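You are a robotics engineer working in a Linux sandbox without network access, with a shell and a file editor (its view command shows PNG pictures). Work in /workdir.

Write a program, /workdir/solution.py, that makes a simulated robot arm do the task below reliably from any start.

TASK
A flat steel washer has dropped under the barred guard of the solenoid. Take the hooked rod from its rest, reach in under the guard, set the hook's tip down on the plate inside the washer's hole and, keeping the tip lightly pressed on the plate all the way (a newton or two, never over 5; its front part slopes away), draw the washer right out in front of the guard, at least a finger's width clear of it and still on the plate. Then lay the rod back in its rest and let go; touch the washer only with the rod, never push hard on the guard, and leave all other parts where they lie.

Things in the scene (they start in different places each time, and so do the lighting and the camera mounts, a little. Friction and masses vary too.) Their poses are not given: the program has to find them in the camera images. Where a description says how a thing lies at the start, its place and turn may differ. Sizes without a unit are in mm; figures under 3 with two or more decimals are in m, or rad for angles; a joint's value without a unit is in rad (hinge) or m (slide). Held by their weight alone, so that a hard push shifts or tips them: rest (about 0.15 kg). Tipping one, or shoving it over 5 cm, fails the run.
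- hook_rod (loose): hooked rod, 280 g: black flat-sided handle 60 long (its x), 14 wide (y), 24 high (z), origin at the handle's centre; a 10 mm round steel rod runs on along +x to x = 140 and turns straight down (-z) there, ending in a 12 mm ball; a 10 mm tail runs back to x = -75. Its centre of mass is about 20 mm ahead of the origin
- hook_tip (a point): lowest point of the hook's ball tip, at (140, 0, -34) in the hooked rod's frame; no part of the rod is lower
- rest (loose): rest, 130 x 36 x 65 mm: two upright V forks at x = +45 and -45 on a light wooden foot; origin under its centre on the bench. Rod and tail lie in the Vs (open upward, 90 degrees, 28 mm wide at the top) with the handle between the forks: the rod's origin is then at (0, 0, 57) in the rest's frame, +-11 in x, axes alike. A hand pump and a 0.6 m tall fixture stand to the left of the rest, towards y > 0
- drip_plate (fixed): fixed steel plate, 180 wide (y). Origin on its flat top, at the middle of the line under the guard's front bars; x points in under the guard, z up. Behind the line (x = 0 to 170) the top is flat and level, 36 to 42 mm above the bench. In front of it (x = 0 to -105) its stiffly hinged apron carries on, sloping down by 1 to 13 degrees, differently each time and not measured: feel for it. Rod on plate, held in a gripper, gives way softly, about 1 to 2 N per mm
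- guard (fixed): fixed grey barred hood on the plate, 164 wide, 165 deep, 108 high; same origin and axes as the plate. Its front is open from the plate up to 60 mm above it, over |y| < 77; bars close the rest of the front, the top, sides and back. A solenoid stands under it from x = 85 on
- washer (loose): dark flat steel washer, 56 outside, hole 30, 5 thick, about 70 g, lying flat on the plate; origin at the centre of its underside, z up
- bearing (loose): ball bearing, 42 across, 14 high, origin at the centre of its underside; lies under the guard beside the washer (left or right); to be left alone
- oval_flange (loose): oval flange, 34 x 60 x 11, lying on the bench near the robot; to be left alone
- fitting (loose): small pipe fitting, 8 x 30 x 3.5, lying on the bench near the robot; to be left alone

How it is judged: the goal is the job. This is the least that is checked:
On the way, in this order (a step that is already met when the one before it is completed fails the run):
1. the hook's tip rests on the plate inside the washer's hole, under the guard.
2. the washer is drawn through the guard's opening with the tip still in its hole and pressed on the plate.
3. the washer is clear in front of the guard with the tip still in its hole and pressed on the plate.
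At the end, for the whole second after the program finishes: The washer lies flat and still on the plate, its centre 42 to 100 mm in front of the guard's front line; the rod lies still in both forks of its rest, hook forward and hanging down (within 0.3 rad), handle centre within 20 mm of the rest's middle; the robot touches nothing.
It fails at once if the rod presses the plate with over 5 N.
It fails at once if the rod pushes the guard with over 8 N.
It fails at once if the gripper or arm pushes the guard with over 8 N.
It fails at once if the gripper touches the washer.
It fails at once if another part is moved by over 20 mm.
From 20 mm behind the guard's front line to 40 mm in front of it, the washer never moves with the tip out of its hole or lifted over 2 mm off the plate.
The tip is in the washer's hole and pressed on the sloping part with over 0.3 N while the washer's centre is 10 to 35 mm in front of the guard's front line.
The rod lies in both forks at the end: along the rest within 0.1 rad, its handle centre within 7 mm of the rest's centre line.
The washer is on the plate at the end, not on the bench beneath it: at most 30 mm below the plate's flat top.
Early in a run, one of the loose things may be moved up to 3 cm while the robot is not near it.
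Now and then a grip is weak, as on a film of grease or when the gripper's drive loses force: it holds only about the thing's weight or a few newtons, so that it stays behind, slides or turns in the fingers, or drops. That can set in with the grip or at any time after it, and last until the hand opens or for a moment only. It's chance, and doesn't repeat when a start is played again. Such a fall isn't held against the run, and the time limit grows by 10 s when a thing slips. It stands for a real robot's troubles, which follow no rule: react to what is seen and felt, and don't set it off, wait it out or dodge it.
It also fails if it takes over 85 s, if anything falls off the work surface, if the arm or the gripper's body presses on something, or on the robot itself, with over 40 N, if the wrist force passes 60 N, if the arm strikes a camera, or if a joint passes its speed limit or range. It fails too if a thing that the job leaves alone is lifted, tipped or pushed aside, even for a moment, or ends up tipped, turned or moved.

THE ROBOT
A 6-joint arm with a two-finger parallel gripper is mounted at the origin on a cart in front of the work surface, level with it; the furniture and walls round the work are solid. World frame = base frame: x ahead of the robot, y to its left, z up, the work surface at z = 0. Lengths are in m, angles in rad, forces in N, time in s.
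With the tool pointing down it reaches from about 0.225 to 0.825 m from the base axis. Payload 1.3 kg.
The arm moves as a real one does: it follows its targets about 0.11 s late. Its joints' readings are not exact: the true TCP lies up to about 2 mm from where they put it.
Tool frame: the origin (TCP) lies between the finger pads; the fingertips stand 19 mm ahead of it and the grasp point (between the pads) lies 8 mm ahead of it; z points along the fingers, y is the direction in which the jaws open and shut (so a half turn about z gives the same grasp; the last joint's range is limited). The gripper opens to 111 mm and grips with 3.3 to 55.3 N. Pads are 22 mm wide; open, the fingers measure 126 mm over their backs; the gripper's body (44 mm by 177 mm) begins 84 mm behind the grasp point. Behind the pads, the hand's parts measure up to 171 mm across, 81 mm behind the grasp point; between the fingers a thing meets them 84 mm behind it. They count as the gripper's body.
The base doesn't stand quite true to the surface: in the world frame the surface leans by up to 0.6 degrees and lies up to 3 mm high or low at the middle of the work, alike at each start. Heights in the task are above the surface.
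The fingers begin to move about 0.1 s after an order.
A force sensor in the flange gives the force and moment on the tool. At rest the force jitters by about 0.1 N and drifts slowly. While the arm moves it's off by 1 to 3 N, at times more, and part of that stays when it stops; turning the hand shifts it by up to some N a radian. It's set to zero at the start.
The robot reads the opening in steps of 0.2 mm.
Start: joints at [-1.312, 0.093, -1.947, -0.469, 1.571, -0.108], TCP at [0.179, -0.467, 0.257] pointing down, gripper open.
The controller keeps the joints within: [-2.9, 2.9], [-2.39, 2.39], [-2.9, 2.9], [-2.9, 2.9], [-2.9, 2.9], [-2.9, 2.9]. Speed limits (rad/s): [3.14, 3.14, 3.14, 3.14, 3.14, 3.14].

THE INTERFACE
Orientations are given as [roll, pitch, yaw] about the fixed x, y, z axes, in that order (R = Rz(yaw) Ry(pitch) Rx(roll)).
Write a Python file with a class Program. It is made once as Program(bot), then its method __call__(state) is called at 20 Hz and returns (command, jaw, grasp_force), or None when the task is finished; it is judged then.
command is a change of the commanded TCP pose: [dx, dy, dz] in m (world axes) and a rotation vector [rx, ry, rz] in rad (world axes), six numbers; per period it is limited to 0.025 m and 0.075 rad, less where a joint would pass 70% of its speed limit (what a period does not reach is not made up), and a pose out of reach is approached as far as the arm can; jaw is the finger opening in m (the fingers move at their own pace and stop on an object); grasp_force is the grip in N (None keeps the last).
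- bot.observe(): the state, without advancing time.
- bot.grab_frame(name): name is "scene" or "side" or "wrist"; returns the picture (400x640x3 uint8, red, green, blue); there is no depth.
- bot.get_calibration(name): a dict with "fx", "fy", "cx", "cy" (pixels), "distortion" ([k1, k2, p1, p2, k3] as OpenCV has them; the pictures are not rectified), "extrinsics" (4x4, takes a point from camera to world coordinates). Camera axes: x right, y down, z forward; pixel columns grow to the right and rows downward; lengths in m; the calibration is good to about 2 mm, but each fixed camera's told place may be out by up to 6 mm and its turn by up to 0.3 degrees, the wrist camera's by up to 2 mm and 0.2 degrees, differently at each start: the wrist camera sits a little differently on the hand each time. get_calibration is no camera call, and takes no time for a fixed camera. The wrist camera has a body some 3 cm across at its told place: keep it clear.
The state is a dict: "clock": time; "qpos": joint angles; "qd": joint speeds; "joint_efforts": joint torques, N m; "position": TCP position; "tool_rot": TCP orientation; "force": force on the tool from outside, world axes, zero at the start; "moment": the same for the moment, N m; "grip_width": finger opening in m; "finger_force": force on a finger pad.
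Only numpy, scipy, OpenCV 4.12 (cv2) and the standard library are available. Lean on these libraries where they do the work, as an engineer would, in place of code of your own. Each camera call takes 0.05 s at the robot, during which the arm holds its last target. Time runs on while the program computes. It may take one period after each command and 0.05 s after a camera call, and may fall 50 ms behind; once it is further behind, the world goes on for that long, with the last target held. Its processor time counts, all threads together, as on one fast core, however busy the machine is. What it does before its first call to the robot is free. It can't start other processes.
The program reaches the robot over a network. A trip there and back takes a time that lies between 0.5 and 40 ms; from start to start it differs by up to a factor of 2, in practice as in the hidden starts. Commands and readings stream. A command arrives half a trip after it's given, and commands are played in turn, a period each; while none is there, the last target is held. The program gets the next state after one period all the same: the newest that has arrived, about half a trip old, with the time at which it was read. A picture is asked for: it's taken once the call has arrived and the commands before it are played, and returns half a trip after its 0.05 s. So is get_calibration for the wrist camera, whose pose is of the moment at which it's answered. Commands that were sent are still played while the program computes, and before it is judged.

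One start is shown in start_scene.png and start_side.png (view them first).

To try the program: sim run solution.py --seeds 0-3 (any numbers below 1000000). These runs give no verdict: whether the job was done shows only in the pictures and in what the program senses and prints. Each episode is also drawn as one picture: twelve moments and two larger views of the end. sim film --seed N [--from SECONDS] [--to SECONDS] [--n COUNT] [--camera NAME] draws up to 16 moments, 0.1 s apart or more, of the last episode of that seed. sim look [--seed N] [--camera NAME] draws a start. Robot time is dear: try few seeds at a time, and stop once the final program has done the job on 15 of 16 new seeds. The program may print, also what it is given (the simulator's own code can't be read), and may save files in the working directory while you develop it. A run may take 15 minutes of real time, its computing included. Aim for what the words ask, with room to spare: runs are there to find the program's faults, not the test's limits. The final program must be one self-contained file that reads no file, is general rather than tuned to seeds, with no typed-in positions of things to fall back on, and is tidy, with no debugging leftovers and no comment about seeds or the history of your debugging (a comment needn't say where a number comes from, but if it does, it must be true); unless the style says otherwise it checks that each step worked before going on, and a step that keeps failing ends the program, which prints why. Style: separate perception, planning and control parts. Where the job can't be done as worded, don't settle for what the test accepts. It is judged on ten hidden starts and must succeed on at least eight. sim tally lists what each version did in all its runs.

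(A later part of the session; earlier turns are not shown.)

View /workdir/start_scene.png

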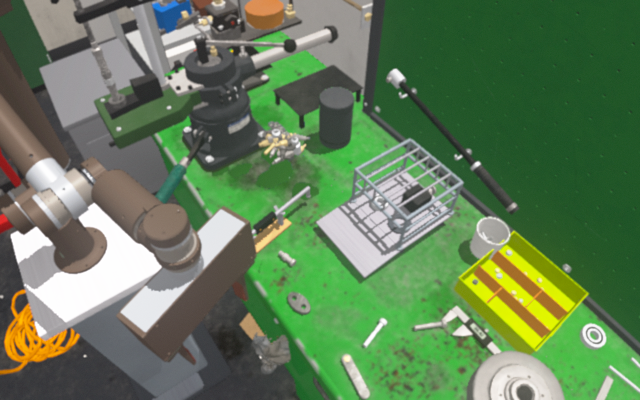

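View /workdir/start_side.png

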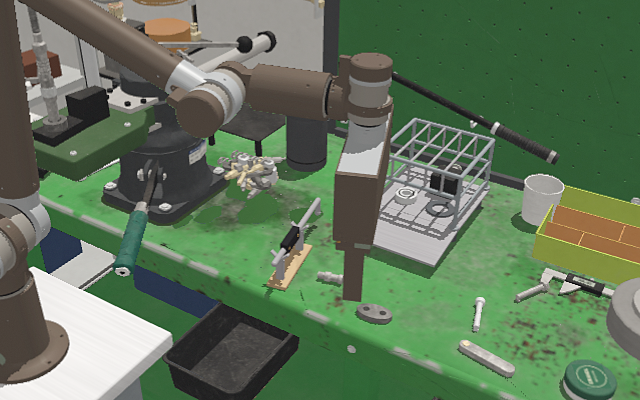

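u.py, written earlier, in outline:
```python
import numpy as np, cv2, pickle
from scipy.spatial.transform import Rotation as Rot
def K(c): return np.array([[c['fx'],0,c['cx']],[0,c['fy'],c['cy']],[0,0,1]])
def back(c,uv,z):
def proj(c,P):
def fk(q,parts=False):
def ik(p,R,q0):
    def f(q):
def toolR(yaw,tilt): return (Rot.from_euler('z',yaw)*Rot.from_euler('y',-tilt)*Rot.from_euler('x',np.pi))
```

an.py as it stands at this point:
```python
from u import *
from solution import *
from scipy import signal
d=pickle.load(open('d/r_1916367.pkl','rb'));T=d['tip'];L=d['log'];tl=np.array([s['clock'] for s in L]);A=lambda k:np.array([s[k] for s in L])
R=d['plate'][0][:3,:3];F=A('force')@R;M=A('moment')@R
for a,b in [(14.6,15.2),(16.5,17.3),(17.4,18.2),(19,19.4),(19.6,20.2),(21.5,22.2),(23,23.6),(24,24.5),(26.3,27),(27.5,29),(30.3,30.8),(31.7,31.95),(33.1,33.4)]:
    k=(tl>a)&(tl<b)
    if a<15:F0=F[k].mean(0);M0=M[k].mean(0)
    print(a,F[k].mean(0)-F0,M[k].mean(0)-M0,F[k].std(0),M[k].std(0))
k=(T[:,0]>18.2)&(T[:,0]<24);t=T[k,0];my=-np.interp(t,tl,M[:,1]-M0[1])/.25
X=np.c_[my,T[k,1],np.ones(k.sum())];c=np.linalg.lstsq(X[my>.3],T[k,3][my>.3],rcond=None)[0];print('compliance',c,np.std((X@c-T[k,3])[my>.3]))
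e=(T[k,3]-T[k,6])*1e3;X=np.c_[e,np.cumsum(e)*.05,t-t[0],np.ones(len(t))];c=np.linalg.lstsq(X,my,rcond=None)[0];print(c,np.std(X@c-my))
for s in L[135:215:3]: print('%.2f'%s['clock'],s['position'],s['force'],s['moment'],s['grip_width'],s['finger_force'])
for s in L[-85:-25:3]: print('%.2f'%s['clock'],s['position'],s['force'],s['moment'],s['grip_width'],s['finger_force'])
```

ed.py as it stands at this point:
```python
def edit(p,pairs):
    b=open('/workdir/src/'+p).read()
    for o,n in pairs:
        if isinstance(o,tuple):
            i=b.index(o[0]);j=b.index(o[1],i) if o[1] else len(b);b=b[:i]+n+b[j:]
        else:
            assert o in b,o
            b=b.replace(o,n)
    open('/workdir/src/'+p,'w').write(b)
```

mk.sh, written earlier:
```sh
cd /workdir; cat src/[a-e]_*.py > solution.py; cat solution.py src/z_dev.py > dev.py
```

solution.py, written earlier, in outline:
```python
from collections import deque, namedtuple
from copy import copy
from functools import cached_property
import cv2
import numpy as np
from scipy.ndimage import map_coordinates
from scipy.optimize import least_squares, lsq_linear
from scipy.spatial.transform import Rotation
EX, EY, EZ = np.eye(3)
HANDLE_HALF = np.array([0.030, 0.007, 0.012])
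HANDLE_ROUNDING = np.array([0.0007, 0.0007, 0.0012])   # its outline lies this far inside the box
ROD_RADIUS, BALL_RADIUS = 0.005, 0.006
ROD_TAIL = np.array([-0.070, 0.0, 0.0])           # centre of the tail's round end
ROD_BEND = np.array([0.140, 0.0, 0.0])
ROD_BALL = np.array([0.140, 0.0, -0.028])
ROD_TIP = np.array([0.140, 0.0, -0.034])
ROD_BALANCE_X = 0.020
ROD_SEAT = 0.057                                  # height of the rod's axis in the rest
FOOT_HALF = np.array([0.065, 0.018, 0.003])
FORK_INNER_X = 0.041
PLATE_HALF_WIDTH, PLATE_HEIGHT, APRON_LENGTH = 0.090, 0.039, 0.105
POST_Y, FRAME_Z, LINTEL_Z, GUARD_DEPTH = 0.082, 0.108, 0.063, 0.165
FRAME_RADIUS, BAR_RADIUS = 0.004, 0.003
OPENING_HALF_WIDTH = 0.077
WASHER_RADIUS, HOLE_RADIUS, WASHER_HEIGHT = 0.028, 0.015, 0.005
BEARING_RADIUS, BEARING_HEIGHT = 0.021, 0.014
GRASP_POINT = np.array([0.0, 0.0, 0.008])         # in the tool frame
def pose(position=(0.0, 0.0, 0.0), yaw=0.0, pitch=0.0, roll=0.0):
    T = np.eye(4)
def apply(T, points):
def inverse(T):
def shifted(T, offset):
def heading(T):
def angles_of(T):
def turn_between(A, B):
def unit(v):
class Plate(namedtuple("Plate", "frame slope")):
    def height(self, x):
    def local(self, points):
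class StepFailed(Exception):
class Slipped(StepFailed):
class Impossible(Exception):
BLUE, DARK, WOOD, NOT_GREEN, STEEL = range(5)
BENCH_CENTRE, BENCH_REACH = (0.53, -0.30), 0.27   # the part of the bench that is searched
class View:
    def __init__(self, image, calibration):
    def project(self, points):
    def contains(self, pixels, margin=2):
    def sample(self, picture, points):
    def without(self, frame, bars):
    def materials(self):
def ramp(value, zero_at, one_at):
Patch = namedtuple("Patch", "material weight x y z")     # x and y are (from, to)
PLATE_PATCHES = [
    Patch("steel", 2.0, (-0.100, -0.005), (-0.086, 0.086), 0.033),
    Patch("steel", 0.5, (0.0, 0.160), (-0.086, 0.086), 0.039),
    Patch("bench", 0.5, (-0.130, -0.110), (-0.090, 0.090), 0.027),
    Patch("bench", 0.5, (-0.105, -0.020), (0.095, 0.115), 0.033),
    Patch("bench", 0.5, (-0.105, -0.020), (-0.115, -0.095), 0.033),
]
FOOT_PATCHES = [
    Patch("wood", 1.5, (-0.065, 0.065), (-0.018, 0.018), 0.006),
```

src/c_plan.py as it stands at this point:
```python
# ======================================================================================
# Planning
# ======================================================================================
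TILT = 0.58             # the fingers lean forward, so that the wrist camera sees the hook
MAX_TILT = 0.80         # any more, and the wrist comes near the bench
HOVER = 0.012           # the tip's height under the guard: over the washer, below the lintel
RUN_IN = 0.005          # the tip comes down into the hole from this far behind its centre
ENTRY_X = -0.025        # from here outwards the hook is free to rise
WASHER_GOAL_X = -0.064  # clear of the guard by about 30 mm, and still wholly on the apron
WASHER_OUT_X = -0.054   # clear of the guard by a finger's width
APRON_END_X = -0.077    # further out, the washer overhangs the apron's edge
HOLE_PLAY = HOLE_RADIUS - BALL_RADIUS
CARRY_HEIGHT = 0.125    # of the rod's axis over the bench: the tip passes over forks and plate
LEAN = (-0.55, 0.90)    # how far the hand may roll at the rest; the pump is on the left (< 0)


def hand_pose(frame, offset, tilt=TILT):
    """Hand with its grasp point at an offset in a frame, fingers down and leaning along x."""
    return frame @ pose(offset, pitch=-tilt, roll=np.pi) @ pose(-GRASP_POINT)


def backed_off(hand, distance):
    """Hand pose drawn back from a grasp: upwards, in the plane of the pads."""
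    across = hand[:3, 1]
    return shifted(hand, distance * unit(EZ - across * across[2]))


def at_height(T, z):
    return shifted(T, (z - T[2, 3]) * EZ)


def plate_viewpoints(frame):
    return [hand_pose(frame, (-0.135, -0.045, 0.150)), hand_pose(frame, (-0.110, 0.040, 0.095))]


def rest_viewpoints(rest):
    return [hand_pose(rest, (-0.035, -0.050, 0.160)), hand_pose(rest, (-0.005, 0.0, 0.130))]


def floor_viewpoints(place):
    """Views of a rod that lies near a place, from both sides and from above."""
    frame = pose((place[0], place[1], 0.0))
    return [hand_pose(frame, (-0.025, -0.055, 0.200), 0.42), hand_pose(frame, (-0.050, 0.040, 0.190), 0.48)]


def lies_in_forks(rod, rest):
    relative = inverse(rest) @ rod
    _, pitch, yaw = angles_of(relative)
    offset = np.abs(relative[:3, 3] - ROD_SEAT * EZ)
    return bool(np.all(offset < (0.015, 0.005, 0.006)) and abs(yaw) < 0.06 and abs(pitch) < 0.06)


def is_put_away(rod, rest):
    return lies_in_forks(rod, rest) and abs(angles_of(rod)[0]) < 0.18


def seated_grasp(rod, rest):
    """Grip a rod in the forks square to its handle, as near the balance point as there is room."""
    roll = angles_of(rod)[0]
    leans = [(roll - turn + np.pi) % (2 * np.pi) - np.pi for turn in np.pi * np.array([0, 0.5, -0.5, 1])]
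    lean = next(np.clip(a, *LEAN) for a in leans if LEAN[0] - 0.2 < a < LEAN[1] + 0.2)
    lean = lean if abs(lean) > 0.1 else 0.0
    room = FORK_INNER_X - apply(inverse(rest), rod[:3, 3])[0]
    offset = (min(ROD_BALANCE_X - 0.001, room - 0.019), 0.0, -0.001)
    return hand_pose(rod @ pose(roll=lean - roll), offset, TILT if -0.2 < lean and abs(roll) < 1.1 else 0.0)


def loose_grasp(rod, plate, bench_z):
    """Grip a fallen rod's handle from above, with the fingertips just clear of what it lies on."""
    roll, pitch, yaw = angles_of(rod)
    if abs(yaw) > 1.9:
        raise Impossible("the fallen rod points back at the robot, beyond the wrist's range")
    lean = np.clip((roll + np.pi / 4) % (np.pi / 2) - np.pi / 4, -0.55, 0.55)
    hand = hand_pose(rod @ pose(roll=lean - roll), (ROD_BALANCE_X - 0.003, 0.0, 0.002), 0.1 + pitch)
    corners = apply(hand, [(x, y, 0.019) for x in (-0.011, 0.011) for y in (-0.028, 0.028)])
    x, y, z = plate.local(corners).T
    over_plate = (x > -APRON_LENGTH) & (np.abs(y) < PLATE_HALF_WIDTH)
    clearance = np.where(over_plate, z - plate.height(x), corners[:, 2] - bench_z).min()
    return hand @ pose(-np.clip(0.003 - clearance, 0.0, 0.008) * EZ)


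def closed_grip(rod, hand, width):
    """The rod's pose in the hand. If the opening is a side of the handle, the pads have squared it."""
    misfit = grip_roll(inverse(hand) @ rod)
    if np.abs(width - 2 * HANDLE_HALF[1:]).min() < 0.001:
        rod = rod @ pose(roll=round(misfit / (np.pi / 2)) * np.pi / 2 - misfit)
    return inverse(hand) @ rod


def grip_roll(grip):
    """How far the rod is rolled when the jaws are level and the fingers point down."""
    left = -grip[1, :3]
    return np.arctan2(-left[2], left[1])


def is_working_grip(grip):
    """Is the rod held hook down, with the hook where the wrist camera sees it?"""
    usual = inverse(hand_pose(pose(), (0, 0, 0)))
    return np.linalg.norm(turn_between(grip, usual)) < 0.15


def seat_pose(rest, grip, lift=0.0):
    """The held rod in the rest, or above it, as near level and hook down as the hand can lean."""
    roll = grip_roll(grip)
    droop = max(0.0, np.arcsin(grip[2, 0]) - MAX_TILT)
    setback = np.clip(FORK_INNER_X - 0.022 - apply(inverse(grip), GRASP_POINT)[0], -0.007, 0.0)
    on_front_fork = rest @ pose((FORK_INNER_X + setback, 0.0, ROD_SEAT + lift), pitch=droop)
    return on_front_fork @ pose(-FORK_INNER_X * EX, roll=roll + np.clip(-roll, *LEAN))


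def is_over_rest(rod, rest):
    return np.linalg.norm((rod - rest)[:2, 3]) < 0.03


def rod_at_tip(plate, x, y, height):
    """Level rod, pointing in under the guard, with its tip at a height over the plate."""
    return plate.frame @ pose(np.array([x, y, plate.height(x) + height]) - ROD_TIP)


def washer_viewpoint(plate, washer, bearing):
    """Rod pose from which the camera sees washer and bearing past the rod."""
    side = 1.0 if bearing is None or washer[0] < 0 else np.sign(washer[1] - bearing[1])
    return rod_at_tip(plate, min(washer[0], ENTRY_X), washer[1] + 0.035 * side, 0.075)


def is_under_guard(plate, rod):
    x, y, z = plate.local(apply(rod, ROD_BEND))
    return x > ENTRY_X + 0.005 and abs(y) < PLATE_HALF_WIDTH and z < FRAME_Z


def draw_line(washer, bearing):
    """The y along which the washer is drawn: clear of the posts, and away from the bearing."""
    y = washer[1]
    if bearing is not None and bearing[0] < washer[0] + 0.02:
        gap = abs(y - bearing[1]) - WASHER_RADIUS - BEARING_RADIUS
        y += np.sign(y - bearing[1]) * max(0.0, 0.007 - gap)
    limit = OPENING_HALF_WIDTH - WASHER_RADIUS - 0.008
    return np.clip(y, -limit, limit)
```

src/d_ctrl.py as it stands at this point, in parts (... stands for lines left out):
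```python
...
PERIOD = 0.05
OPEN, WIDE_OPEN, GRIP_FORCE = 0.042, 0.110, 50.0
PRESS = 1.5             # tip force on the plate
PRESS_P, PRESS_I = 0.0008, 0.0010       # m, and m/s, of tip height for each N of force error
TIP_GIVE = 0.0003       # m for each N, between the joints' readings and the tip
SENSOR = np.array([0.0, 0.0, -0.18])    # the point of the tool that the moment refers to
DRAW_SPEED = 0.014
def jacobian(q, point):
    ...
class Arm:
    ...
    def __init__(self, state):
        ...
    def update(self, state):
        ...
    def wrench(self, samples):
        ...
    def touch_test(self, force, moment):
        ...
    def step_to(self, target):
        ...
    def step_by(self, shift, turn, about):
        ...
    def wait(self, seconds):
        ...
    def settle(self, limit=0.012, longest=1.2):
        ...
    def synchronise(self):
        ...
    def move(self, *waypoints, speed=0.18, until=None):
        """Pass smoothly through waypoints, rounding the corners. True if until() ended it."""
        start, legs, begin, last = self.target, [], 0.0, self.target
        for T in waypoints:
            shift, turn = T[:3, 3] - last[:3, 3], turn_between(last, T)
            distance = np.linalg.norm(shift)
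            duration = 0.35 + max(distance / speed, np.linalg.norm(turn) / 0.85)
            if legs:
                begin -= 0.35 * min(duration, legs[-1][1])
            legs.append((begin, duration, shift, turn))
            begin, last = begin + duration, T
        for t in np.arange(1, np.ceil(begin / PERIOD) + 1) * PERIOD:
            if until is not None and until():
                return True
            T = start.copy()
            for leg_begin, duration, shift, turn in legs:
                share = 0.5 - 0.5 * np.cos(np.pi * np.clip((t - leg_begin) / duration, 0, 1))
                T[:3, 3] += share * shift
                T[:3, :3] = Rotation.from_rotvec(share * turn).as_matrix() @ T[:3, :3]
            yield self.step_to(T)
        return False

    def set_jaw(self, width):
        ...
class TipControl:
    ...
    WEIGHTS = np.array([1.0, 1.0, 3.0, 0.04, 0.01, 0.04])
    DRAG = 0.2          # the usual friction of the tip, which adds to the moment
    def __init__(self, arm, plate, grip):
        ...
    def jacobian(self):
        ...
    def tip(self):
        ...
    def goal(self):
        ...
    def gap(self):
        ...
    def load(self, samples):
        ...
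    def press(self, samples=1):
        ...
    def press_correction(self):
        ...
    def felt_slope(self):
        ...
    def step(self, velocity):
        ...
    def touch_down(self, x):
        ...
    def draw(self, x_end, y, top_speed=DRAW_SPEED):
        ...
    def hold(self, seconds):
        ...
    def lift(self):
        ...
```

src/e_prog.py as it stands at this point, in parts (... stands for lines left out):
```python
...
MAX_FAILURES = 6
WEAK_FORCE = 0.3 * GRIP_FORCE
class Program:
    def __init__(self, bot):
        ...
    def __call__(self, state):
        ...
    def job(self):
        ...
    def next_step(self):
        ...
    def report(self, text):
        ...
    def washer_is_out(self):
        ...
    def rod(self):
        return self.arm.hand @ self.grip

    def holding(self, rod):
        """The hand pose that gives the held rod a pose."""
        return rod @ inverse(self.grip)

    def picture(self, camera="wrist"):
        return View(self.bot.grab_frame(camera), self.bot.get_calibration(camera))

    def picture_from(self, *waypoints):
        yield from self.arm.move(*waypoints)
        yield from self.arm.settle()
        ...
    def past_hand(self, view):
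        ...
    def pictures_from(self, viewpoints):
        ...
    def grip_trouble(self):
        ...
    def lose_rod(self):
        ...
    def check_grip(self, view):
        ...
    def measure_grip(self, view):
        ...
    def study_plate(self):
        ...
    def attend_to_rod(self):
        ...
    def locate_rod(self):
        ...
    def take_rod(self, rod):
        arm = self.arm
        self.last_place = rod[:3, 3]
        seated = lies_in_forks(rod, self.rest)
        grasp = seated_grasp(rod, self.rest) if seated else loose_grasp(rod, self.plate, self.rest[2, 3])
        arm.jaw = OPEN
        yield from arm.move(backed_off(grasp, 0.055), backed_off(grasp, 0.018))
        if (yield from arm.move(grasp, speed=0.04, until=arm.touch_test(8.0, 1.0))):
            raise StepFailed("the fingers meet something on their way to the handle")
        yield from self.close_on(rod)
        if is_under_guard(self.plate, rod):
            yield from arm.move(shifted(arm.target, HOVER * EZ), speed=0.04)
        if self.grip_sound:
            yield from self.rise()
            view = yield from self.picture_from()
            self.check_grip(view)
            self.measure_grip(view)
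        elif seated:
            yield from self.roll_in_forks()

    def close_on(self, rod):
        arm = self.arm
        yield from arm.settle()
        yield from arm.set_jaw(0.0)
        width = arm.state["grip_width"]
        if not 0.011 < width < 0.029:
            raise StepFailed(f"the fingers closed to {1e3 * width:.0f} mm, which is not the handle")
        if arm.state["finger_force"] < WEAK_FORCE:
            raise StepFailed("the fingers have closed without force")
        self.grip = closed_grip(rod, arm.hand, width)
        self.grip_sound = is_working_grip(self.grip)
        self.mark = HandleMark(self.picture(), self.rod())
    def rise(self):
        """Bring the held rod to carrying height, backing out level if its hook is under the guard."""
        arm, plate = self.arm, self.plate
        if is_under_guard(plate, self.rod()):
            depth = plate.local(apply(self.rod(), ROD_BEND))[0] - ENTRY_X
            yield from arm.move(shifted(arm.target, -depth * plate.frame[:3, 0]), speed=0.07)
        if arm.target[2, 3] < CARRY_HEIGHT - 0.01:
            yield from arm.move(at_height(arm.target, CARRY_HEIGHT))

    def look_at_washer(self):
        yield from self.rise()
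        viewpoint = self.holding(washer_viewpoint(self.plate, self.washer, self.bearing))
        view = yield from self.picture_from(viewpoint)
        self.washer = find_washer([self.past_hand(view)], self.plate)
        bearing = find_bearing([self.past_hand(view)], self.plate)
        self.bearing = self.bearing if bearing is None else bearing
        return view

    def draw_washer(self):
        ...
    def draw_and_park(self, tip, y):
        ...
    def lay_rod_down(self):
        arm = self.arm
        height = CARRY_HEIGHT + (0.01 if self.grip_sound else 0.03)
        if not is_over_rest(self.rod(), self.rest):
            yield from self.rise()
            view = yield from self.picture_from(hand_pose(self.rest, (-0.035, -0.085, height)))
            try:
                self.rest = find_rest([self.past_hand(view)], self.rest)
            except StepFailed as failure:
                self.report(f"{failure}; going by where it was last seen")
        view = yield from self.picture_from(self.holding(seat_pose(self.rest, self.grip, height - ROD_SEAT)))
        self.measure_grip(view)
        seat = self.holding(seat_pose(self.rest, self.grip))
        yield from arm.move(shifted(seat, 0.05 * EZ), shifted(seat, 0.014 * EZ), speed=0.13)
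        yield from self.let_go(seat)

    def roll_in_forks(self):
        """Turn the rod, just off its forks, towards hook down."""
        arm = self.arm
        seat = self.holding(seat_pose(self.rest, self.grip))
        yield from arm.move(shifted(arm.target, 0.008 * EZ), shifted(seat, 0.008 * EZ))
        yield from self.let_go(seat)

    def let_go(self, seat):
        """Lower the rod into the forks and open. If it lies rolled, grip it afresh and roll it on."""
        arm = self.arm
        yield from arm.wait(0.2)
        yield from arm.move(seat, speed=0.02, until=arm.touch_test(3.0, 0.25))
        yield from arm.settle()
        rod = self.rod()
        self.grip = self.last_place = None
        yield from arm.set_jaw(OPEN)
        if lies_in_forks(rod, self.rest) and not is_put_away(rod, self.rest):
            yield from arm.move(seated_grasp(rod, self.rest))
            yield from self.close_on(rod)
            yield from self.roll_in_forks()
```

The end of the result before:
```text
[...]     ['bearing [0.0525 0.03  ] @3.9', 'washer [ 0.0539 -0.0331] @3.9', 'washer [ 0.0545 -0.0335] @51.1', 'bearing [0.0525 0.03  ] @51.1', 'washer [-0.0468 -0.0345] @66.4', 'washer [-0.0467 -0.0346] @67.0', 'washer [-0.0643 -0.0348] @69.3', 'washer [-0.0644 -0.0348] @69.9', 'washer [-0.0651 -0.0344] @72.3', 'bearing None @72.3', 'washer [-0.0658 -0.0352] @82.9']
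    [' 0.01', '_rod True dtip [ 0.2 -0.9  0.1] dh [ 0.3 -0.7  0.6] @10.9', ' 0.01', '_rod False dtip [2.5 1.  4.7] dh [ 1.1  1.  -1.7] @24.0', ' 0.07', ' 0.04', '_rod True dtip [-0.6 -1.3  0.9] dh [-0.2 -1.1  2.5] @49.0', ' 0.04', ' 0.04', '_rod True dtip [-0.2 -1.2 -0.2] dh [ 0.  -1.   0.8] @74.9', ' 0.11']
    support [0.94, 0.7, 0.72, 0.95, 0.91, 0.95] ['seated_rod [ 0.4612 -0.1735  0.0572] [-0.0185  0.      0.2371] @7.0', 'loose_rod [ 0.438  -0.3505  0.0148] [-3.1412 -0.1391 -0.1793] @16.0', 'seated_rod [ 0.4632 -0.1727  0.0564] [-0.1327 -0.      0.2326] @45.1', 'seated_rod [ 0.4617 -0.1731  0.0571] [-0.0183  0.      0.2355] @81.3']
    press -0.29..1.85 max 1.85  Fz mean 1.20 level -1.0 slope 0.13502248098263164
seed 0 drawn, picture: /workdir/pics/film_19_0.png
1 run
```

```bash
cd /workdir; sim film --seed 2 --from 17 --to 44 --n 16 --camera side; sim film --seed 0 --from 17 --to 47 --n 16 --camera side; sim tally; python3 -c "
from u import *
T=pickle.load(open('d/r_1869787.pkl','rb'))['tip']
for r in T[(T[:,0]<23)][::4]: print('%.2f'%r[0],r[1:7]*1e3,r[7:10])"
```

View /workdir/pics/part_5_2.png

View /workdir/pics/part_6_0.png

```text
picture: /workdir/pics/part_5_2.png
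picture: /workdir/pics/part_6_0.png
version 1, probe.py: 1 runs, on seeds 0; peak wrist force 0 N, highest fall 0 mm, largest shift of a thing to be left alone 0 mm
version 2, probe.py: 1 runs, on seeds 0; peak wrist force 1 N, highest fall 0 mm, largest shift of a thing to be left alone 0 mm
version 3, dev.py: 1 runs, on seeds 0; peak wrist force 4 N, highest fall 0 mm, largest shift of a thing to be left alone 0 mm
version 4, dev.py: 4 runs, on seeds 1-4; peak wrist force 12 N, highest fall 4 mm, largest shift of a thing to be left alone 0 mm
version 5, dev.py: 4 runs, on seeds 1-4; peak wrist force 4 N, highest fall 1 mm, largest shift of a thing to be left alone 0 mm
version 6, dev.py: 2 runs, on seeds 1,3; peak wrist force 4 N, highest fall 1 mm, largest shift of a thing to be left alone 0 mm
version 7, dev.py: 1 runs, on seeds 1; peak wrist force 4 N, highest fall 1 mm, largest shift of a thing to be left alone 0 mm
version 8, exp.py: 1 runs, on seeds 1; peak wrist force 4 N, highest fall 2 mm, largest shift of a thing to be left alone 0 mm
version 9, exp.py: 1 runs, on seeds 0; peak wrist force 8 N, highest fall 67 mm, largest shift of a thing to be left alone 0 mm
version 10, exp.py: 1 runs, on seeds 2; peak wrist force 7 N, highest fall 10 mm, largest shift of a thing to be left alone 0 mm
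version 11, exp.py: 1 runs, on seeds 2; peak wrist force 4 N, highest fall 9 mm, largest shift of a thing to be left alone 1 mm
version 12, exp.py: 1 runs, on seeds 0; peak wrist force 4 N, highest fall 67 mm, largest shift of a thing to be left alone 0 mm
The program as it stands hasn't run.
16.43 [ 61.1096 -32.4269  11.7892  61.2307 -32.3484  12.    ] [ 0.1654 -0.0203  0.0735]
16.62 [ 61.1059 -32.3747  11.3549  59.6307 -32.3484  10.2   ] [-0.0011  0.1374 -0.0995]
16.82 [ 61.4284 -32.5047  11.2716  58.0307 -32.3484   8.4   ] [ 0.2088  0.1679 -0.0995]
17.02 [ 59.1688 -30.6492   8.3771  56.7238 -32.3484   6.6   ] [ 0.6762 -0.0133 -0.5519]
17.23 [ 56.935  -31.7238   6.0084  55.8664 -32.3484   4.8315] [ 0.2277 -0.0019 -0.389 ]
17.43 [ 55.7038 -32.342    4.1678  55.3039 -32.3484   3.4632] [ 0.1624 -0.0136 -0.4826]
17.62 [ 55.1011 -32.4873   2.9271  54.9348 -32.3484   2.493 ] [ 0.5107 -0.0253 -0.1808]
17.82 [ 54.7772 -32.4649   2.0823  54.6927 -32.3484   1.693 ] [ 0.3698 -0.0352 -0.2882]
18.02 [ 54.5829 -32.3859   1.2534  54.5249 -32.3484   0.893 ] [ 0.3744 -0.0379 -0.0634]
18.23 [ 54.4287 -32.3671   0.471   54.3649 -32.3484   0.093 ] [0.5124 0.0319 0.135 ]
18.43 [ 54.2423 -32.3824  -0.364   54.2049 -32.3484  -0.707 ] [0.1056 0.0245 0.1888]
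18.62 [ 54.2658 -32.3361  -0.828   54.0449 -32.3484  -1.507 ] [0.4586 0.2361 0.2799]
18.82 [ 53.9905 -32.3147  -1.8617  53.8849 -32.3484  -2.307 ] [0.4124 0.1988 0.0807]
19.02 [ 53.8006 -32.298   -2.7384  53.7249 -32.3484  -3.107 ] [ 0.1257  0.2403 -0.0232]
19.23 [ 53.6258 -32.3418  -3.5257  53.5649 -32.3484  -3.907 ] [0.2199 0.2291 0.1898]
19.43 [ 53.4418 -32.3547  -4.3725  53.4049 -32.3484  -4.707 ] [ 0.3639  0.1771 -0.201 ]
19.62 [ 53.2752 -32.3739  -5.2025  53.2449 -32.3484  -5.507 ] [ 0.1192  0.1708 -0.2394]
19.82 [ 53.1259 -32.3934  -5.9673  53.0849 -32.3484  -6.307 ] [0.3309 0.1774 0.083 ]
20.02 [ 52.9539 -32.4183  -6.7798  52.9249 -32.3484  -7.107 ] [0.3727 0.1989 0.0772]
20.23 [ 52.7663 -32.4421  -7.6058  52.7649 -32.3484  -7.907 ] [ 0.3125  0.2398 -0.4055]
20.43 [ 52.6169 -32.4031  -8.3774  52.6049 -32.3484  -8.707 ] [0.2003 0.2033 0.0166]
21.12 [ 52.564  -32.4137  -9.0364  52.5251 -32.3493  -7.1072] [0.1452 0.2322 0.0018]
21.32 [ 52.2704 -32.3444  -6.2529  52.5255 -32.3514  -3.1077] [ 0.2773 -0.0186 -0.1613]
21.52 [ 52.3504 -32.461   -2.0709  52.5258 -32.3537   0.8918] [ 0.2539 -0.0178 -0.4024]
```

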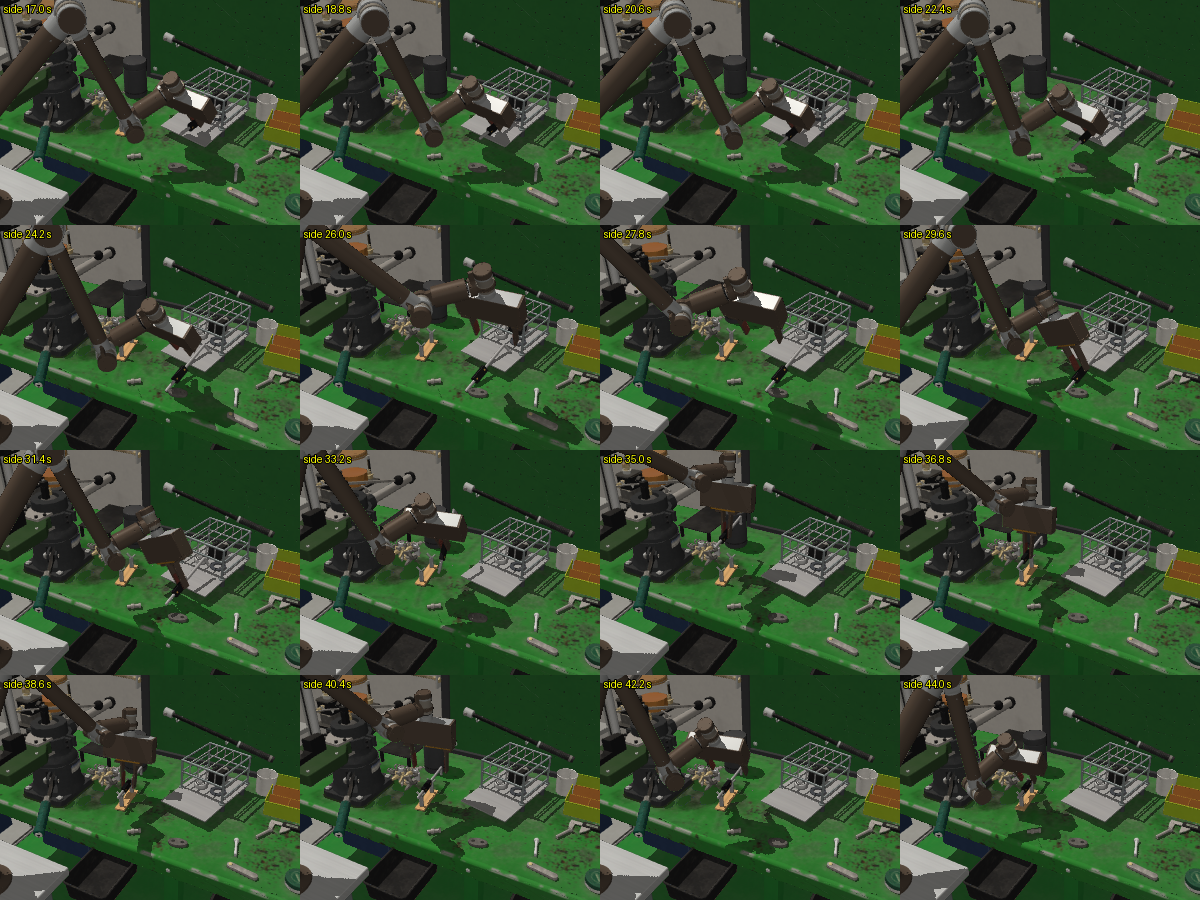

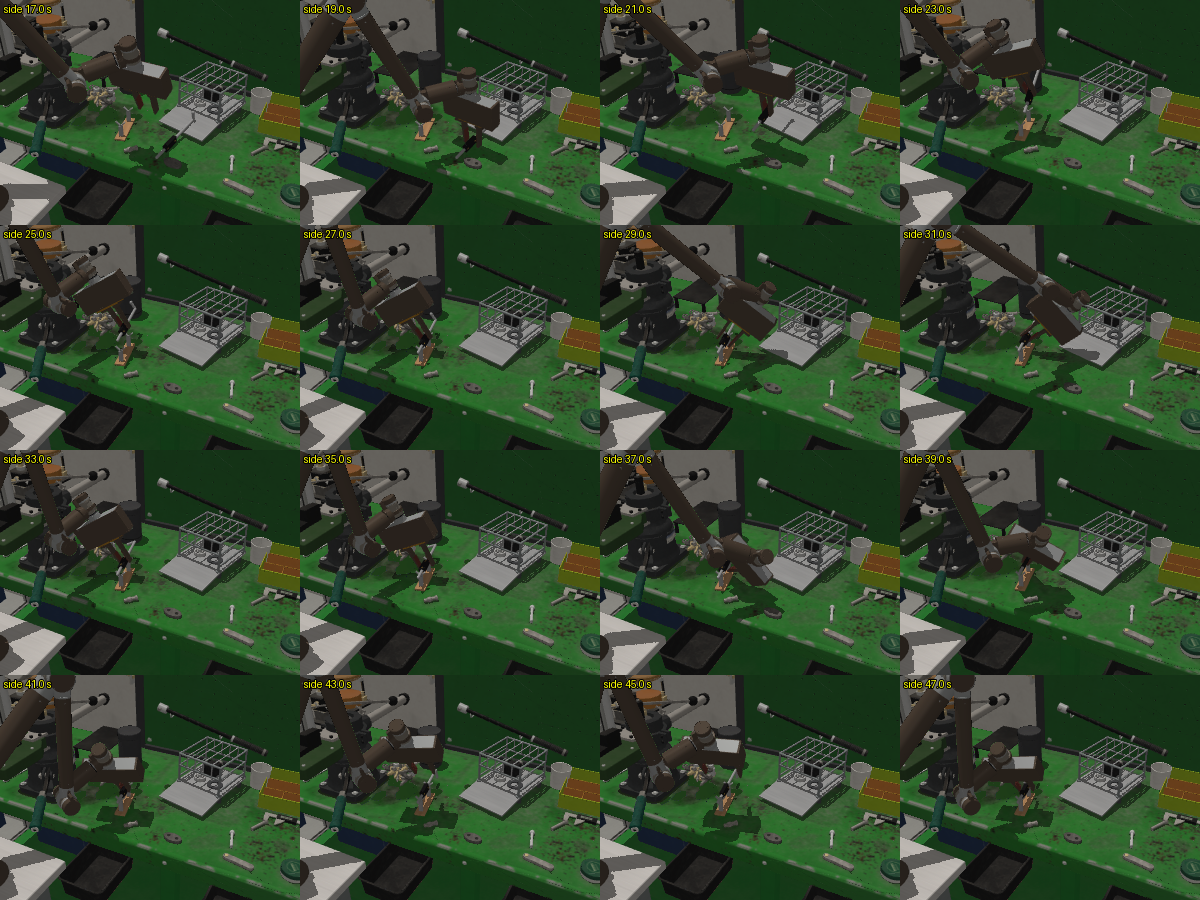

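```bash
cd /workdir; cat > an.py <<'E'
from u import *
from solution import *
q0=np.array([-0.8456,0.6912,-2.5868,-2.0255,2.0379,-0.9392])
for r in [(.44,-.13,.1),(.44,-.13,.36),(.44,-.24,.1),(.52,-.13,.36)]:
  for tilt,lean in [(0,-.55),(.4,-.55),(.58,-.55),(.58,0),(.8,0),(.4,.9)]:
    h=hand_pose(pose((r[0],r[1],.057),r[2],roll=lean),(.018,0,0),tilt)
    q=ik(h[:3,3],Rot.from_matrix(h[:3,:3]),q0);w1,w=fk(q,True)
    print(r,tilt,lean,'w1',w1.round(3),'w',w.round(3),'cam',apply(h,[.077,.01,-.145]).round(3),q.round(2))
d=pickle.load(open('d/dropB.pkl','rb'));cs=d['shots'][13][2],d['shots'][14][2]
cv2.imwrite('d/m.png',np.hstack([cv2.resize(d['shots'][i][1][100:300,80:260,::-1],None,fx=4,fy=4) for i in (13,14)]))
def tri(a,b):
    A=np.zeros((3,3));B=np.zeros(3)
    for c,uv in zip(cs,(a,b)):
        o=c['extrinsics'][:3,3];v=back(c,[uv],0)[0]-o;v/=np.linalg.norm(v);M=np.eye(3)-np.outer(v,v);A+=M;B+=M@o
    return np.linalg.solve(A,B)
print(tri((165,196),(123,273)),tri((190,160),(137,212)))
E
python3 an.py
```

View /workdir/d/m.png

```text
(0.44, -0.13, 0.1) 0 -0.55 w1 [0.293 0.007 0.214] w [ 0.447 -0.018  0.238] cam [ 0.527 -0.049  0.193] [-0.16  0.59 -2.38 -1.56  1.04 -0.3 ]
(0.44, -0.13, 0.1) 0.4 -0.55 w1 [ 0.238 -0.003  0.136] w [ 0.365 -0.035  0.224] cam [ 0.461 -0.047  0.208] [-0.24  0.9  -2.51 -2.43  1.24 -0.56]
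(0.44, -0.13, 0.1) 0.58 -0.55 w1 [ 0.223 -0.013  0.1  ] w [ 0.333 -0.047  0.209] cam [ 0.431 -0.05   0.207] [-0.3   1.06 -2.51 -2.76  1.38 -0.65]
(0.44, -0.13, 0.1) 0.58 0 w1 [ 0.221 -0.069  0.161] w [ 0.342 -0.14   0.235] cam [ 0.44  -0.14   0.227] [-0.53  0.8  -2.55 -2.27  1.9  -0.55]
(0.44, -0.13, 0.1) 0.8 0 w1 [ 0.203 -0.074  0.107] w [ 0.306 -0.143  0.205] cam [ 0.403 -0.144  0.219] [-0.6   1.05 -2.54 -2.69  2.05 -0.53]
(0.44, -0.13, 0.1) 0.4 0.9 w1 [ 0.287 -0.193  0.249] w [ 0.391 -0.289  0.179] cam [ 0.483 -0.266  0.155] [-0.75  0.53 -2.2  -0.71  2.45 -0.87]
(0.44, -0.13, 0.36) 0 -0.55 w1 [0.269 0.007 0.191] w [ 0.418 -0.02   0.238] cam [ 0.504 -0.03   0.193] [-0.18  0.67 -2.45 -1.85  1.1  -0.61]
(0.44, -0.13, 0.36) 0.4 -0.55 w1 [ 0.224 -0.018  0.127] w [ 0.343 -0.057  0.224] cam [ 0.439 -0.044  0.208] [-0.32  0.95 -2.54 -2.58  1.44 -0.84]
(0.44, -0.13, 0.36) 0.58 -0.55 w1 [ 0.211 -0.033  0.098] w [ 0.315 -0.078  0.209] cam [ 0.41  -0.055  0.207] [-0.41  1.09 -2.54 -2.83  1.64 -0.91]
(0.44, -0.13, 0.36) 0.58 0 w1 [ 0.224 -0.084  0.178] w [ 0.348 -0.165  0.235] cam [ 0.442 -0.14   0.227] [-0.58  0.73 -2.53 -2.05  2.03 -0.86]
(0.44, -0.13, 0.36) 0.8 0 w1 [ 0.204 -0.092  0.131] w [ 0.314 -0.177  0.205] cam [ 0.408 -0.153  0.219] [-0.66  0.94 -2.55 -2.41  2.23 -0.85]
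(0.44, -0.13, 0.36) 0.4 0.9 w1 [ 0.338 -0.216  0.275] w [ 0.433 -0.297  0.179] cam [ 0.517 -0.251  0.155] [-0.7   0.54 -2.02 -0.33  2.33 -1.14]
(0.44, -0.24, 0.1) 0 -0.55 w1 [ 0.307 -0.069  0.194] w [ 0.447 -0.128  0.238] cam [ 0.527 -0.159  0.193] [-0.39  0.67 -2.31 -1.69  1.09 -0.56]
(0.44, -0.24, 0.1) 0.4 -0.55 w1 [ 0.255 -0.083  0.128] w [ 0.365 -0.145  0.224] cam [ 0.461 -0.157  0.208] [-0.51  0.9  -2.42 -2.4   1.4  -0.79]
(0.44, -0.24, 0.1) 0.58 -0.55 w1 [ 0.239 -0.095  0.098] w [ 0.333 -0.157  0.209] cam [ 0.431 -0.16   0.207] [-0.59  1.02 -2.42 -2.65  1.58 -0.85]
(0.44, -0.24, 0.1) 0.58 0 w1 [ 0.236 -0.15   0.173] w [ 0.342 -0.25   0.235] cam [ 0.44  -0.25   0.227] [-0.76  0.74 -2.41 -1.98  2.   -0.77]
(0.44, -0.24, 0.1) 0.8 0 w1 [ 0.215 -0.154  0.122] w [ 0.306 -0.253  0.205] cam [ 0.403 -0.254  0.219] [-0.83  0.93 -2.42 -2.33  2.18 -0.75]
(0.44, -0.24, 0.1) 0.4 0.9 w1 [ 0.309 -0.298  0.268] w [ 0.391 -0.399  0.179] cam [ 0.483 -0.376  0.155] [-0.89  0.6  -1.93 -0.36  2.38 -1.06]
(0.52, -0.13, 0.36) 0 -0.55 w1 [0.348 0.003 0.193] w [ 0.498 -0.02   0.238] cam [ 0.584 -0.03   0.193] [-0.15  0.7  -2.21 -1.62  1.1  -0.58]
(0.52, -0.13, 0.36) 0.4 -0.55 w1 [ 0.301 -0.025  0.128] w [ 0.423 -0.057  0.224] cam [ 0.519 -0.044  0.208] [-0.26  0.89 -2.32 -2.28  1.4  -0.79]
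(0.52, -0.13, 0.36) 0.58 -0.55 w1 [ 0.288 -0.041  0.098] w [ 0.395 -0.078  0.209] cam [ 0.49  -0.055  0.207] [-0.33  0.99 -2.32 -2.52  1.58 -0.85]
(0.52, -0.13, 0.36) 0.58 0 w1 [ 0.299 -0.097  0.172] w [ 0.428 -0.165  0.235] cam [ 0.522 -0.14   0.227] [-0.49  0.75 -2.3  -1.89  1.99 -0.76]
(0.52, -0.13, 0.36) 0.8 0 w1 [ 0.28  -0.108  0.121] w [ 0.394 -0.177  0.205] cam [ 0.488 -0.153  0.219] [-0.55  0.91 -2.32 -2.23  2.17 -0.73]
(0.52, -0.13, 0.36) 0.4 0.9 w1 [ 0.406 -0.22   0.266] w [ 0.513 -0.297  0.179] cam [ 0.597 -0.251  0.155] [-0.61  0.66 -1.82 -0.32  2.39 -1.04]
[ 0.1993 -0.0228  0.0553] [0.2883 0.0073 0.1098]
```

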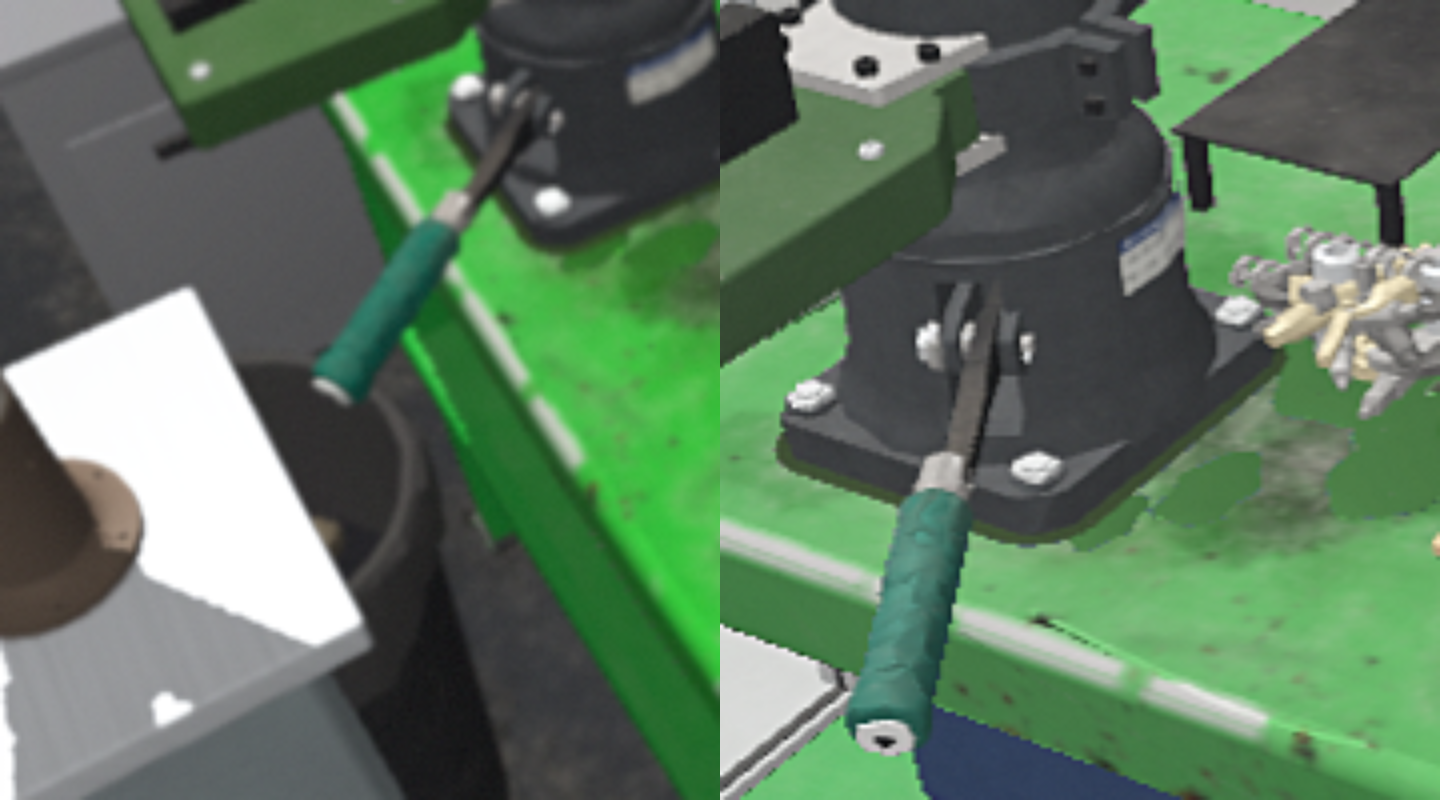

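```bash
cd /workdir; python3 - <<'E'
from ed import edit
edit('c_plan.py',[
("MAX_TILT = 0.80         # any more, and the wrist comes near the bench","MAX_TILT = 0.70         # any more, and the wrist comes near the pump's handle"),
("ENTRY_X = -0.025 ","ENTRY_X = -0.030 "),
(("LEAN = (","\n\ndef hand_pose"),"""# How far the hand may roll at the rest. The pump is on the left (< 0), the guard on the right;
# with the fingers leaning forward the hand keeps further from the guard, but nearer the pump.
LEAN, TILTED_LEAN = (-0.55, 0.70), (0.0, 0.90)
"""),
(("    roll = angles_of(rod)[0]\n    leans","def loose_grasp"),'''    roll = angles_of(rod)[0]
    if -0.25 < roll < TILTED_LEAN[1] + 0.3:
        tilt, lean = TILT, np.clip(roll, *TILTED_LEAN) if roll > 0.1 else 0.0
    else:
        square = roll + np.pi / 2 * np.arange(-2, 3)
        usable = square[(square > LEAN[0] - 0.35) & (square < LEAN[1] + 0.35)]
        tilt, lean = 0.0, np.clip(usable.min() if roll < 0 else usable.max(), *LEAN)
    room = FORK_INNER_X - apply(inverse(rest), rod[:3, 3])[0]
    offset = (min(ROD_BALANCE_X - 0.001, room - 0.019), 0.0, -0.001)
    return hand_pose(rod @ pose(roll=lean - roll), offset, tilt)


'''),
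("def is_under_guard",'''def short_of_guard(plate, hand, grip):
    """The hand pose, drawn back if need be so that the hook is in front of the guard."""
    beyond = plate.local(apply(hand @ grip, ROD_BEND))[0] - ENTRY_X
    return shifted(hand, -max(beyond, 0.0) * plate.frame[:3, 0])


def route(plate, grip, start, goal):
    """Waypoints that carry the rod round the guard's front corner."""
    return short_of_guard(plate, start, grip), short_of_guard(plate, goal, grip), goal


def is_under_guard'''),
("x > ENTRY_X + 0.005 and","x > ENTRY_X + 0.01 and"),
])
edit('d_ctrl.py',[
("            duration = 0.35 + max(distance / speed, np.linalg.norm(turn) / 0.85)\n","            if distance < 0.001 and angle < 0.005:\n                continue\n            duration = 0.35 + max(distance / speed, angle / 0.85)\n"),
("distance = np.linalg.norm(shift)","distance, angle = np.linalg.norm(shift), np.linalg.norm(turn)"),
])
edit('e_prog.py',[
("""            depth = plate.local(apply(self.rod(), ROD_BEND))[0] - ENTRY_X
            yield from arm.move(shifted(arm.target, -depth * plate.frame[:3, 0]), speed=0.07)
""","""            yield from arm.move(short_of_guard(plate, arm.target, self.grip), speed=0.07)
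"""),
("        view = yield from self.picture_from(viewpoint)\n        self.washer","        view = yield from self.picture_from(*self.route_to(viewpoint))\n        self.washer"),
("    def picture(self,",'''    def route_to(self, goal):
        return route(self.plate, self.grip, self.arm.target, goal)

    def picture(self,'''),
(("        if not is_over_rest(self.rod(), self.rest):","        self.measure_grip(view)\n        seat"),'''        carried = not is_over_rest(self.rod(), self.rest)
        if carried:
            yield from self.rise()
            beside = short_of_guard(self.plate, hand_pose(self.rest, (-0.035, -0.085, height)), self.grip)
            view = yield from self.picture_from(*self.route_to(beside))
            try:
                self.rest = find_rest([self.past_hand(view)], self.rest)
            except StepFailed as failure:
                self.report(f"{failure}; going by where it was last seen")
        above = self.holding(seat_pose(self.rest, self.grip, height - ROD_SEAT))
        view = yield from self.picture_from(*(self.route_to(above) if carried else [above]))
'''),
("""        if self.grip_sound:
            yield from self.rise()
            view = yield from self.picture_from()
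            self.check_grip(view)
            self.measure_grip(view)
        elif seated:
            yield from self.roll_in_forks()
""","""        if seated:
            yield from self.go_on_from_forks()

    def go_on_from_forks(self):
        \"\"\"Lift a rod that is held fit for work and wanted for it; roll any other towards hook down.\"\"\"
        arm = self.arm
        if self.grip_sound and not self.washer_is_out():
            view = yield from self.picture_from(at_height(arm.target, CARRY_HEIGHT))
            self.check_grip(view)
            self.measure_grip(view)
        else:
            seat = self.holding(seat_pose(self.rest, self.grip))
            yield from arm.move(shifted(arm.target, 0.008 * EZ), shifted(seat, 0.008 * EZ))
            yield from self.let_go(seat)
"""),
(("    def roll_in_forks","    def let_go"),""),
("self.roll_in_forks()","self.go_on_from_forks()"),
])
E
sh mk.sh; time sim run dev.py --seeds 10-15
```

```text
seed 10: ran (23.07 s, 0.27 s of it while the program computed)
  peaks (forces smoothed over 0.04 s; joint_speed as a share of its limit): {'wrist_N': 1.83, 'joint_speed': 0.35}
  printed:
      7.1 s  the rod is not to be seen
      9.9 s  the rod is not to be seen
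     12.7 s  the rod is not to be seen
     15.6 s  the rod is not to be seen
     18.5 s  the rod is not to be seen
     21.4 s  the rod is not to be seen
     21.4 s  giving up: the steps keep failing
    /workdir/d/r_1784714.pkl
    plate [ 0.6284 -0.379   0.0386] -0.21 0.178 rest [ 0.47  -0.245  0.   ] 0.22
    ['bearing [ 0.042  -0.0315] @3.9', 'washer [0.05   0.0368] @3.9']
    []
    support [0.95, 0.82, 0.16, 0.18, 0.18, 0.19] []
seed 11: ran (45.07 s, 0.44 s of it while the program computed)
  peaks (forces smoothed over 0.04 s; joint_speed as a share of its limit): {'wrist_N': 4.11, 'joint_speed': 0.28}
  printed:
     43.6 s  done: the washer lies clear of the guard and the rod is in its rest
    /workdir/d/r_1789571.pkl
    plate [ 0.5942 -0.3625  0.0373] -0.25 0.063 rest [ 0.507  -0.2018  0.0015] 0.15
    ['bearing [ 0.0495 -0.033 ] @3.8', 'washer [0.0511 0.0324] @3.8', 'washer [0.051 0.032] @12.2', 'bearing [ 0.0495 -0.033 ] @12.2', 'washer [-0.0466  0.0318] @27.0', 'washer [-0.0466  0.0318] @27.5', 'washer [-0.0643  0.0317] @29.9', 'washer [-0.0643  0.0317] @30.4', 'washer [-0.0636  0.0315] @32.8', 'bearing None @32.8', 'washer [-0.0645  0.0321] @43.6']
    [' 0.01', '_rod True dtip [ 0.1 -0.9 -0.3] dh [ 0.2 -0.2  0.2] @10.3', ' 0.01', ' 0.02', '_rod True dtip [ 0.3 -1.2 -0.5] dh [ 0.4 -0.5 -0.1] @35.6', ' 0.00']
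    support [0.96, 0.81, 0.72, 0.91, 0.9, 0.62] ['seated_rod [ 0.5081 -0.2016  0.0554] [-0.0044  0.      0.1543] @6.5', 'seated_rod [ 0.5074 -0.2018  0.0553] [-0.0083  0.      0.152 ] @42.0']
    press 1.35..1.85 max 1.85  Fz mean 1.55 level -0.4 slope 0.04413601670096467
seed 12: ran (45.27 s, 0.39 s of it while the program computed)
  peaks (forces smoothed over 0.04 s; joint_speed as a share of its limit): {'wrist_N': 3.94, 'joint_speed': 0.27}
  printed:
     43.8 s  done: the washer lies clear of the guard and the rod is in its rest
    /workdir/d/r_2079335.pkl
    plate [ 0.6    -0.3322  0.0378] -0.20 0.083 rest [ 0.4665 -0.186   0.0039] 0.07
    ['bearing [0.042 0.033] @3.8', 'washer [ 0.0489 -0.0298] @3.8', 'washer [ 0.0475 -0.0312] @12.9', 'bearing [0.0435 0.033 ] @12.9', 'washer [-0.0468 -0.0315] @27.6', 'washer [-0.0468 -0.0316] @28.1', 'washer [-0.0644 -0.0316] @30.5', 'washer [-0.0644 -0.0316] @31.1', 'washer [-0.064  -0.0312] @33.4', 'bearing [0.0435 0.0315] @33.4', 'washer [-0.0652 -0.0317] @43.8']
    [' 0.01', '_rod True dtip [ 0.2 -0.7 -0.2] dh [ 0.2 -0.1  0.1] @10.6', ' 0.01', ' 0.01', '_rod True dtip [ 0.3 -0.8 -0.6] dh [ 0.4 -0.3 -0.3] @36.1', ' 0.01']
    support [0.93, 0.75, 0.69, 0.91, 0.9, 0.53] ['seated_rod [ 0.4694 -0.1864  0.058 ] [-0.0225  0.      0.068 ] @6.7', 'seated_rod [ 0.4666 -0.1863  0.0584] [-0.031   0.      0.0685] @42.4']
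    press 1.35..1.92 max 1.92  Fz mean 1.93 level -0.8 slope 0.06220771260561042
seed 13: ran (72.63 s, 0.71 s of it while the program computed)
  peaks (forces smoothed over 0.04 s; joint_speed as a share of its limit): {'wrist_N': 3.95, 'joint_speed': 0.27}
  printed:
     22.3 s  the rod gives way in the fingers
     71.1 s  done: the washer lies clear of the guard and the rod is in its rest
    /workdir/d/r_1960935.pkl
    plate [ 0.6242 -0.3398  0.0408] -0.18 0.063 rest [ 0.4491 -0.1549  0.0017] 0.27
    ['bearing [0.042  0.0345] @4.0', 'washer [ 0.0495 -0.0364] @4.0', 'washer [ 0.0489 -0.0379] @13.1', 'bearing [0.0435 0.0345] @13.1', 'washer [ 0.0486 -0.0381] @39.6', 'bearing [0.0435 0.0345] @39.6', 'washer [-0.0472 -0.0392] @54.4', 'washer [-0.0472 -0.0392] @55.0', 'washer [-0.0648 -0.0393] @57.4', 'washer [-0.0649 -0.0393] @57.9', 'washer [-0.0645 -0.0389] @60.3', 'bearing [0.0435 0.033 ] @60.3', 'washer [-0.066  -0.0395] @71.1']
    [' 0.07', '_rod True dtip [-0.1 -2.1  0.9] dh [-0.  -1.   1.2] @11.0', ' 0.07', ' 0.09', '_rod True dtip [ 0.4 -2.1  4. ] dh [-0.4 -1.   0.5] @27.0', ' 0.95', ' 0.05', '_rod True dtip [-0.3 -1.3  1. ] dh [-0.1 -0.7  1.8] @37.6', ' 0.05', ' 0.07', '_rod True dtip [-0.8 -1.4  0.3] dh [-0.4 -0.6  1.8] @63.1', ' 0.11']
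    support [0.94, 0.68, 0.74, 0.93, 0.87, 0.6] ['seated_rod [ 0.4518 -0.1536  0.0574] [-0.0236 -0.      0.2692] @7.2', 'seated_rod [ 0.4488 -0.155   0.0573] [-0.0316 -0.      0.2667] @33.7', 'seated_rod [ 0.449  -0.1553  0.0572] [-0.0334 -0.      0.2657] @69.5']
    press 1.33..1.84 max 1.84  Fz mean 1.52 level -0.9 slope 0.0419760669956815
seed 14: ran (46.15 s, 0.42 s of it while the program computed)
  peaks (forces smoothed over 0.04 s; joint_speed as a share of its limit): {'wrist_N': 3.89, 'joint_speed': 0.21}
  printed:
     44.7 s  done: the washer lies clear of the guard and the rod is in its rest
    /workdir/d/r_1972373.pkl
    plate [ 0.6226 -0.3709  0.04  ] 0.00 0.058 rest [ 0.4317 -0.1645  0.001 ] 0.25
    ['bearing [ 0.0435 -0.0315] @4.0', 'washer [0.0506 0.0365] @4.0', 'washer [0.0483 0.0359] @12.9', 'bearing [ 0.0435 -0.0315] @12.9', 'washer [-0.0472  0.0358] @27.9', 'washer [-0.0472  0.0358] @28.4', 'washer [-0.0645  0.0358] @30.8', 'washer [-0.0646  0.0358] @31.4', 'washer [-0.0648  0.036 ] @33.8', 'bearing None @33.8', 'washer [-0.0653  0.0361] @44.7']
    [' 0.10', '_rod True dtip [ 0.6 -1.4  0.9] dh [ 0.8 -1.   1.7] @11.1', ' 0.10', ' 0.34', '_rod True dtip [-0.4 -0.9 -0.8] dh [ 0.  -0.5  0.7] @36.5', ' 0.18']
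    support [0.89, 0.81, 0.71, 0.95, 0.9, 0.43] ['seated_rod [ 0.429  -0.1659  0.0569] [-0.0393  0.      0.2506] @7.3', 'seated_rod [ 0.4318 -0.165   0.0569] [-0.0516 -0.      0.2501] @42.9']
    press 1.43..1.88 max 1.88  Fz mean 1.74 level -1.0 slope 0.024777988412821698
seed 15: ran (45.8 s, 0.51 s of it while the program computed)
  peaks (forces smoothed over 0.04 s; joint_speed as a share of its limit): {'wrist_N': 3.91, 'joint_speed': 0.46}
  printed:
     44.4 s  done: the washer lies clear of the guard and the rod is in its rest
    /workdir/d/r_1730547.pkl
    plate [ 0.6176 -0.3389  0.038 ] -0.24 0.192 rest [ 0.3778 -0.2169  0.0014] 0.28
    ['bearing [ 0.0465 -0.036 ] @3.8', 'washer [0.0494 0.0385] @3.8', 'washer [0.049  0.0377] @12.6', 'bearing [ 0.0465 -0.036 ] @12.6', 'washer [-0.0468  0.0394] @27.3', 'washer [-0.0468  0.0395] @27.8', 'washer [-0.0623  0.0396] @30.1', 'washer [-0.0624  0.0396] @30.7', 'washer [-0.0654  0.0398] @32.8', 'bearing None @32.8', 'washer [-0.0655  0.0398] @44.4']
    [' 0.02', '_rod True dtip [ 0.5  0.5 -0.6] dh [ 0.4  1.3 -0.8] @11.1', ' 0.02', ' 0.02', '_rod True dtip [-0.8  0.1 -1.7] dh [-0.6  1.3 -1. ] @36.2', ' 0.02']
    support [0.94, 0.75, 0.74, 0.88, 0.85, 0.53] ['seated_rod [ 0.3814 -0.2194  0.0582] [-0.0187  0.      0.2776] @7.2', 'seated_rod [ 0.3766 -0.2177  0.0572] [-0.0444 -0.      0.2752] @42.6']
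    press -0.17..1.84 max 1.84  Fz mean 1.59 level 0.1 slope 0.1634744131416153
seed 10 drawn, picture: /workdir/pics/film_25_10.png
seed 11 drawn, picture: /workdir/pics/film_25_11.png
seed 12 drawn, picture: /workdir/pics/film_25_12.png
seed 13 drawn, picture: /workdir/pics/film_25_13.png
seed 14 drawn, picture: /workdir/pics/film_25_14.png
seed 15 drawn, picture: /workdir/pics/film_25_15.png
6 run

real	1m52.187s
user	0m0.023s
sys	0m0.019s
```

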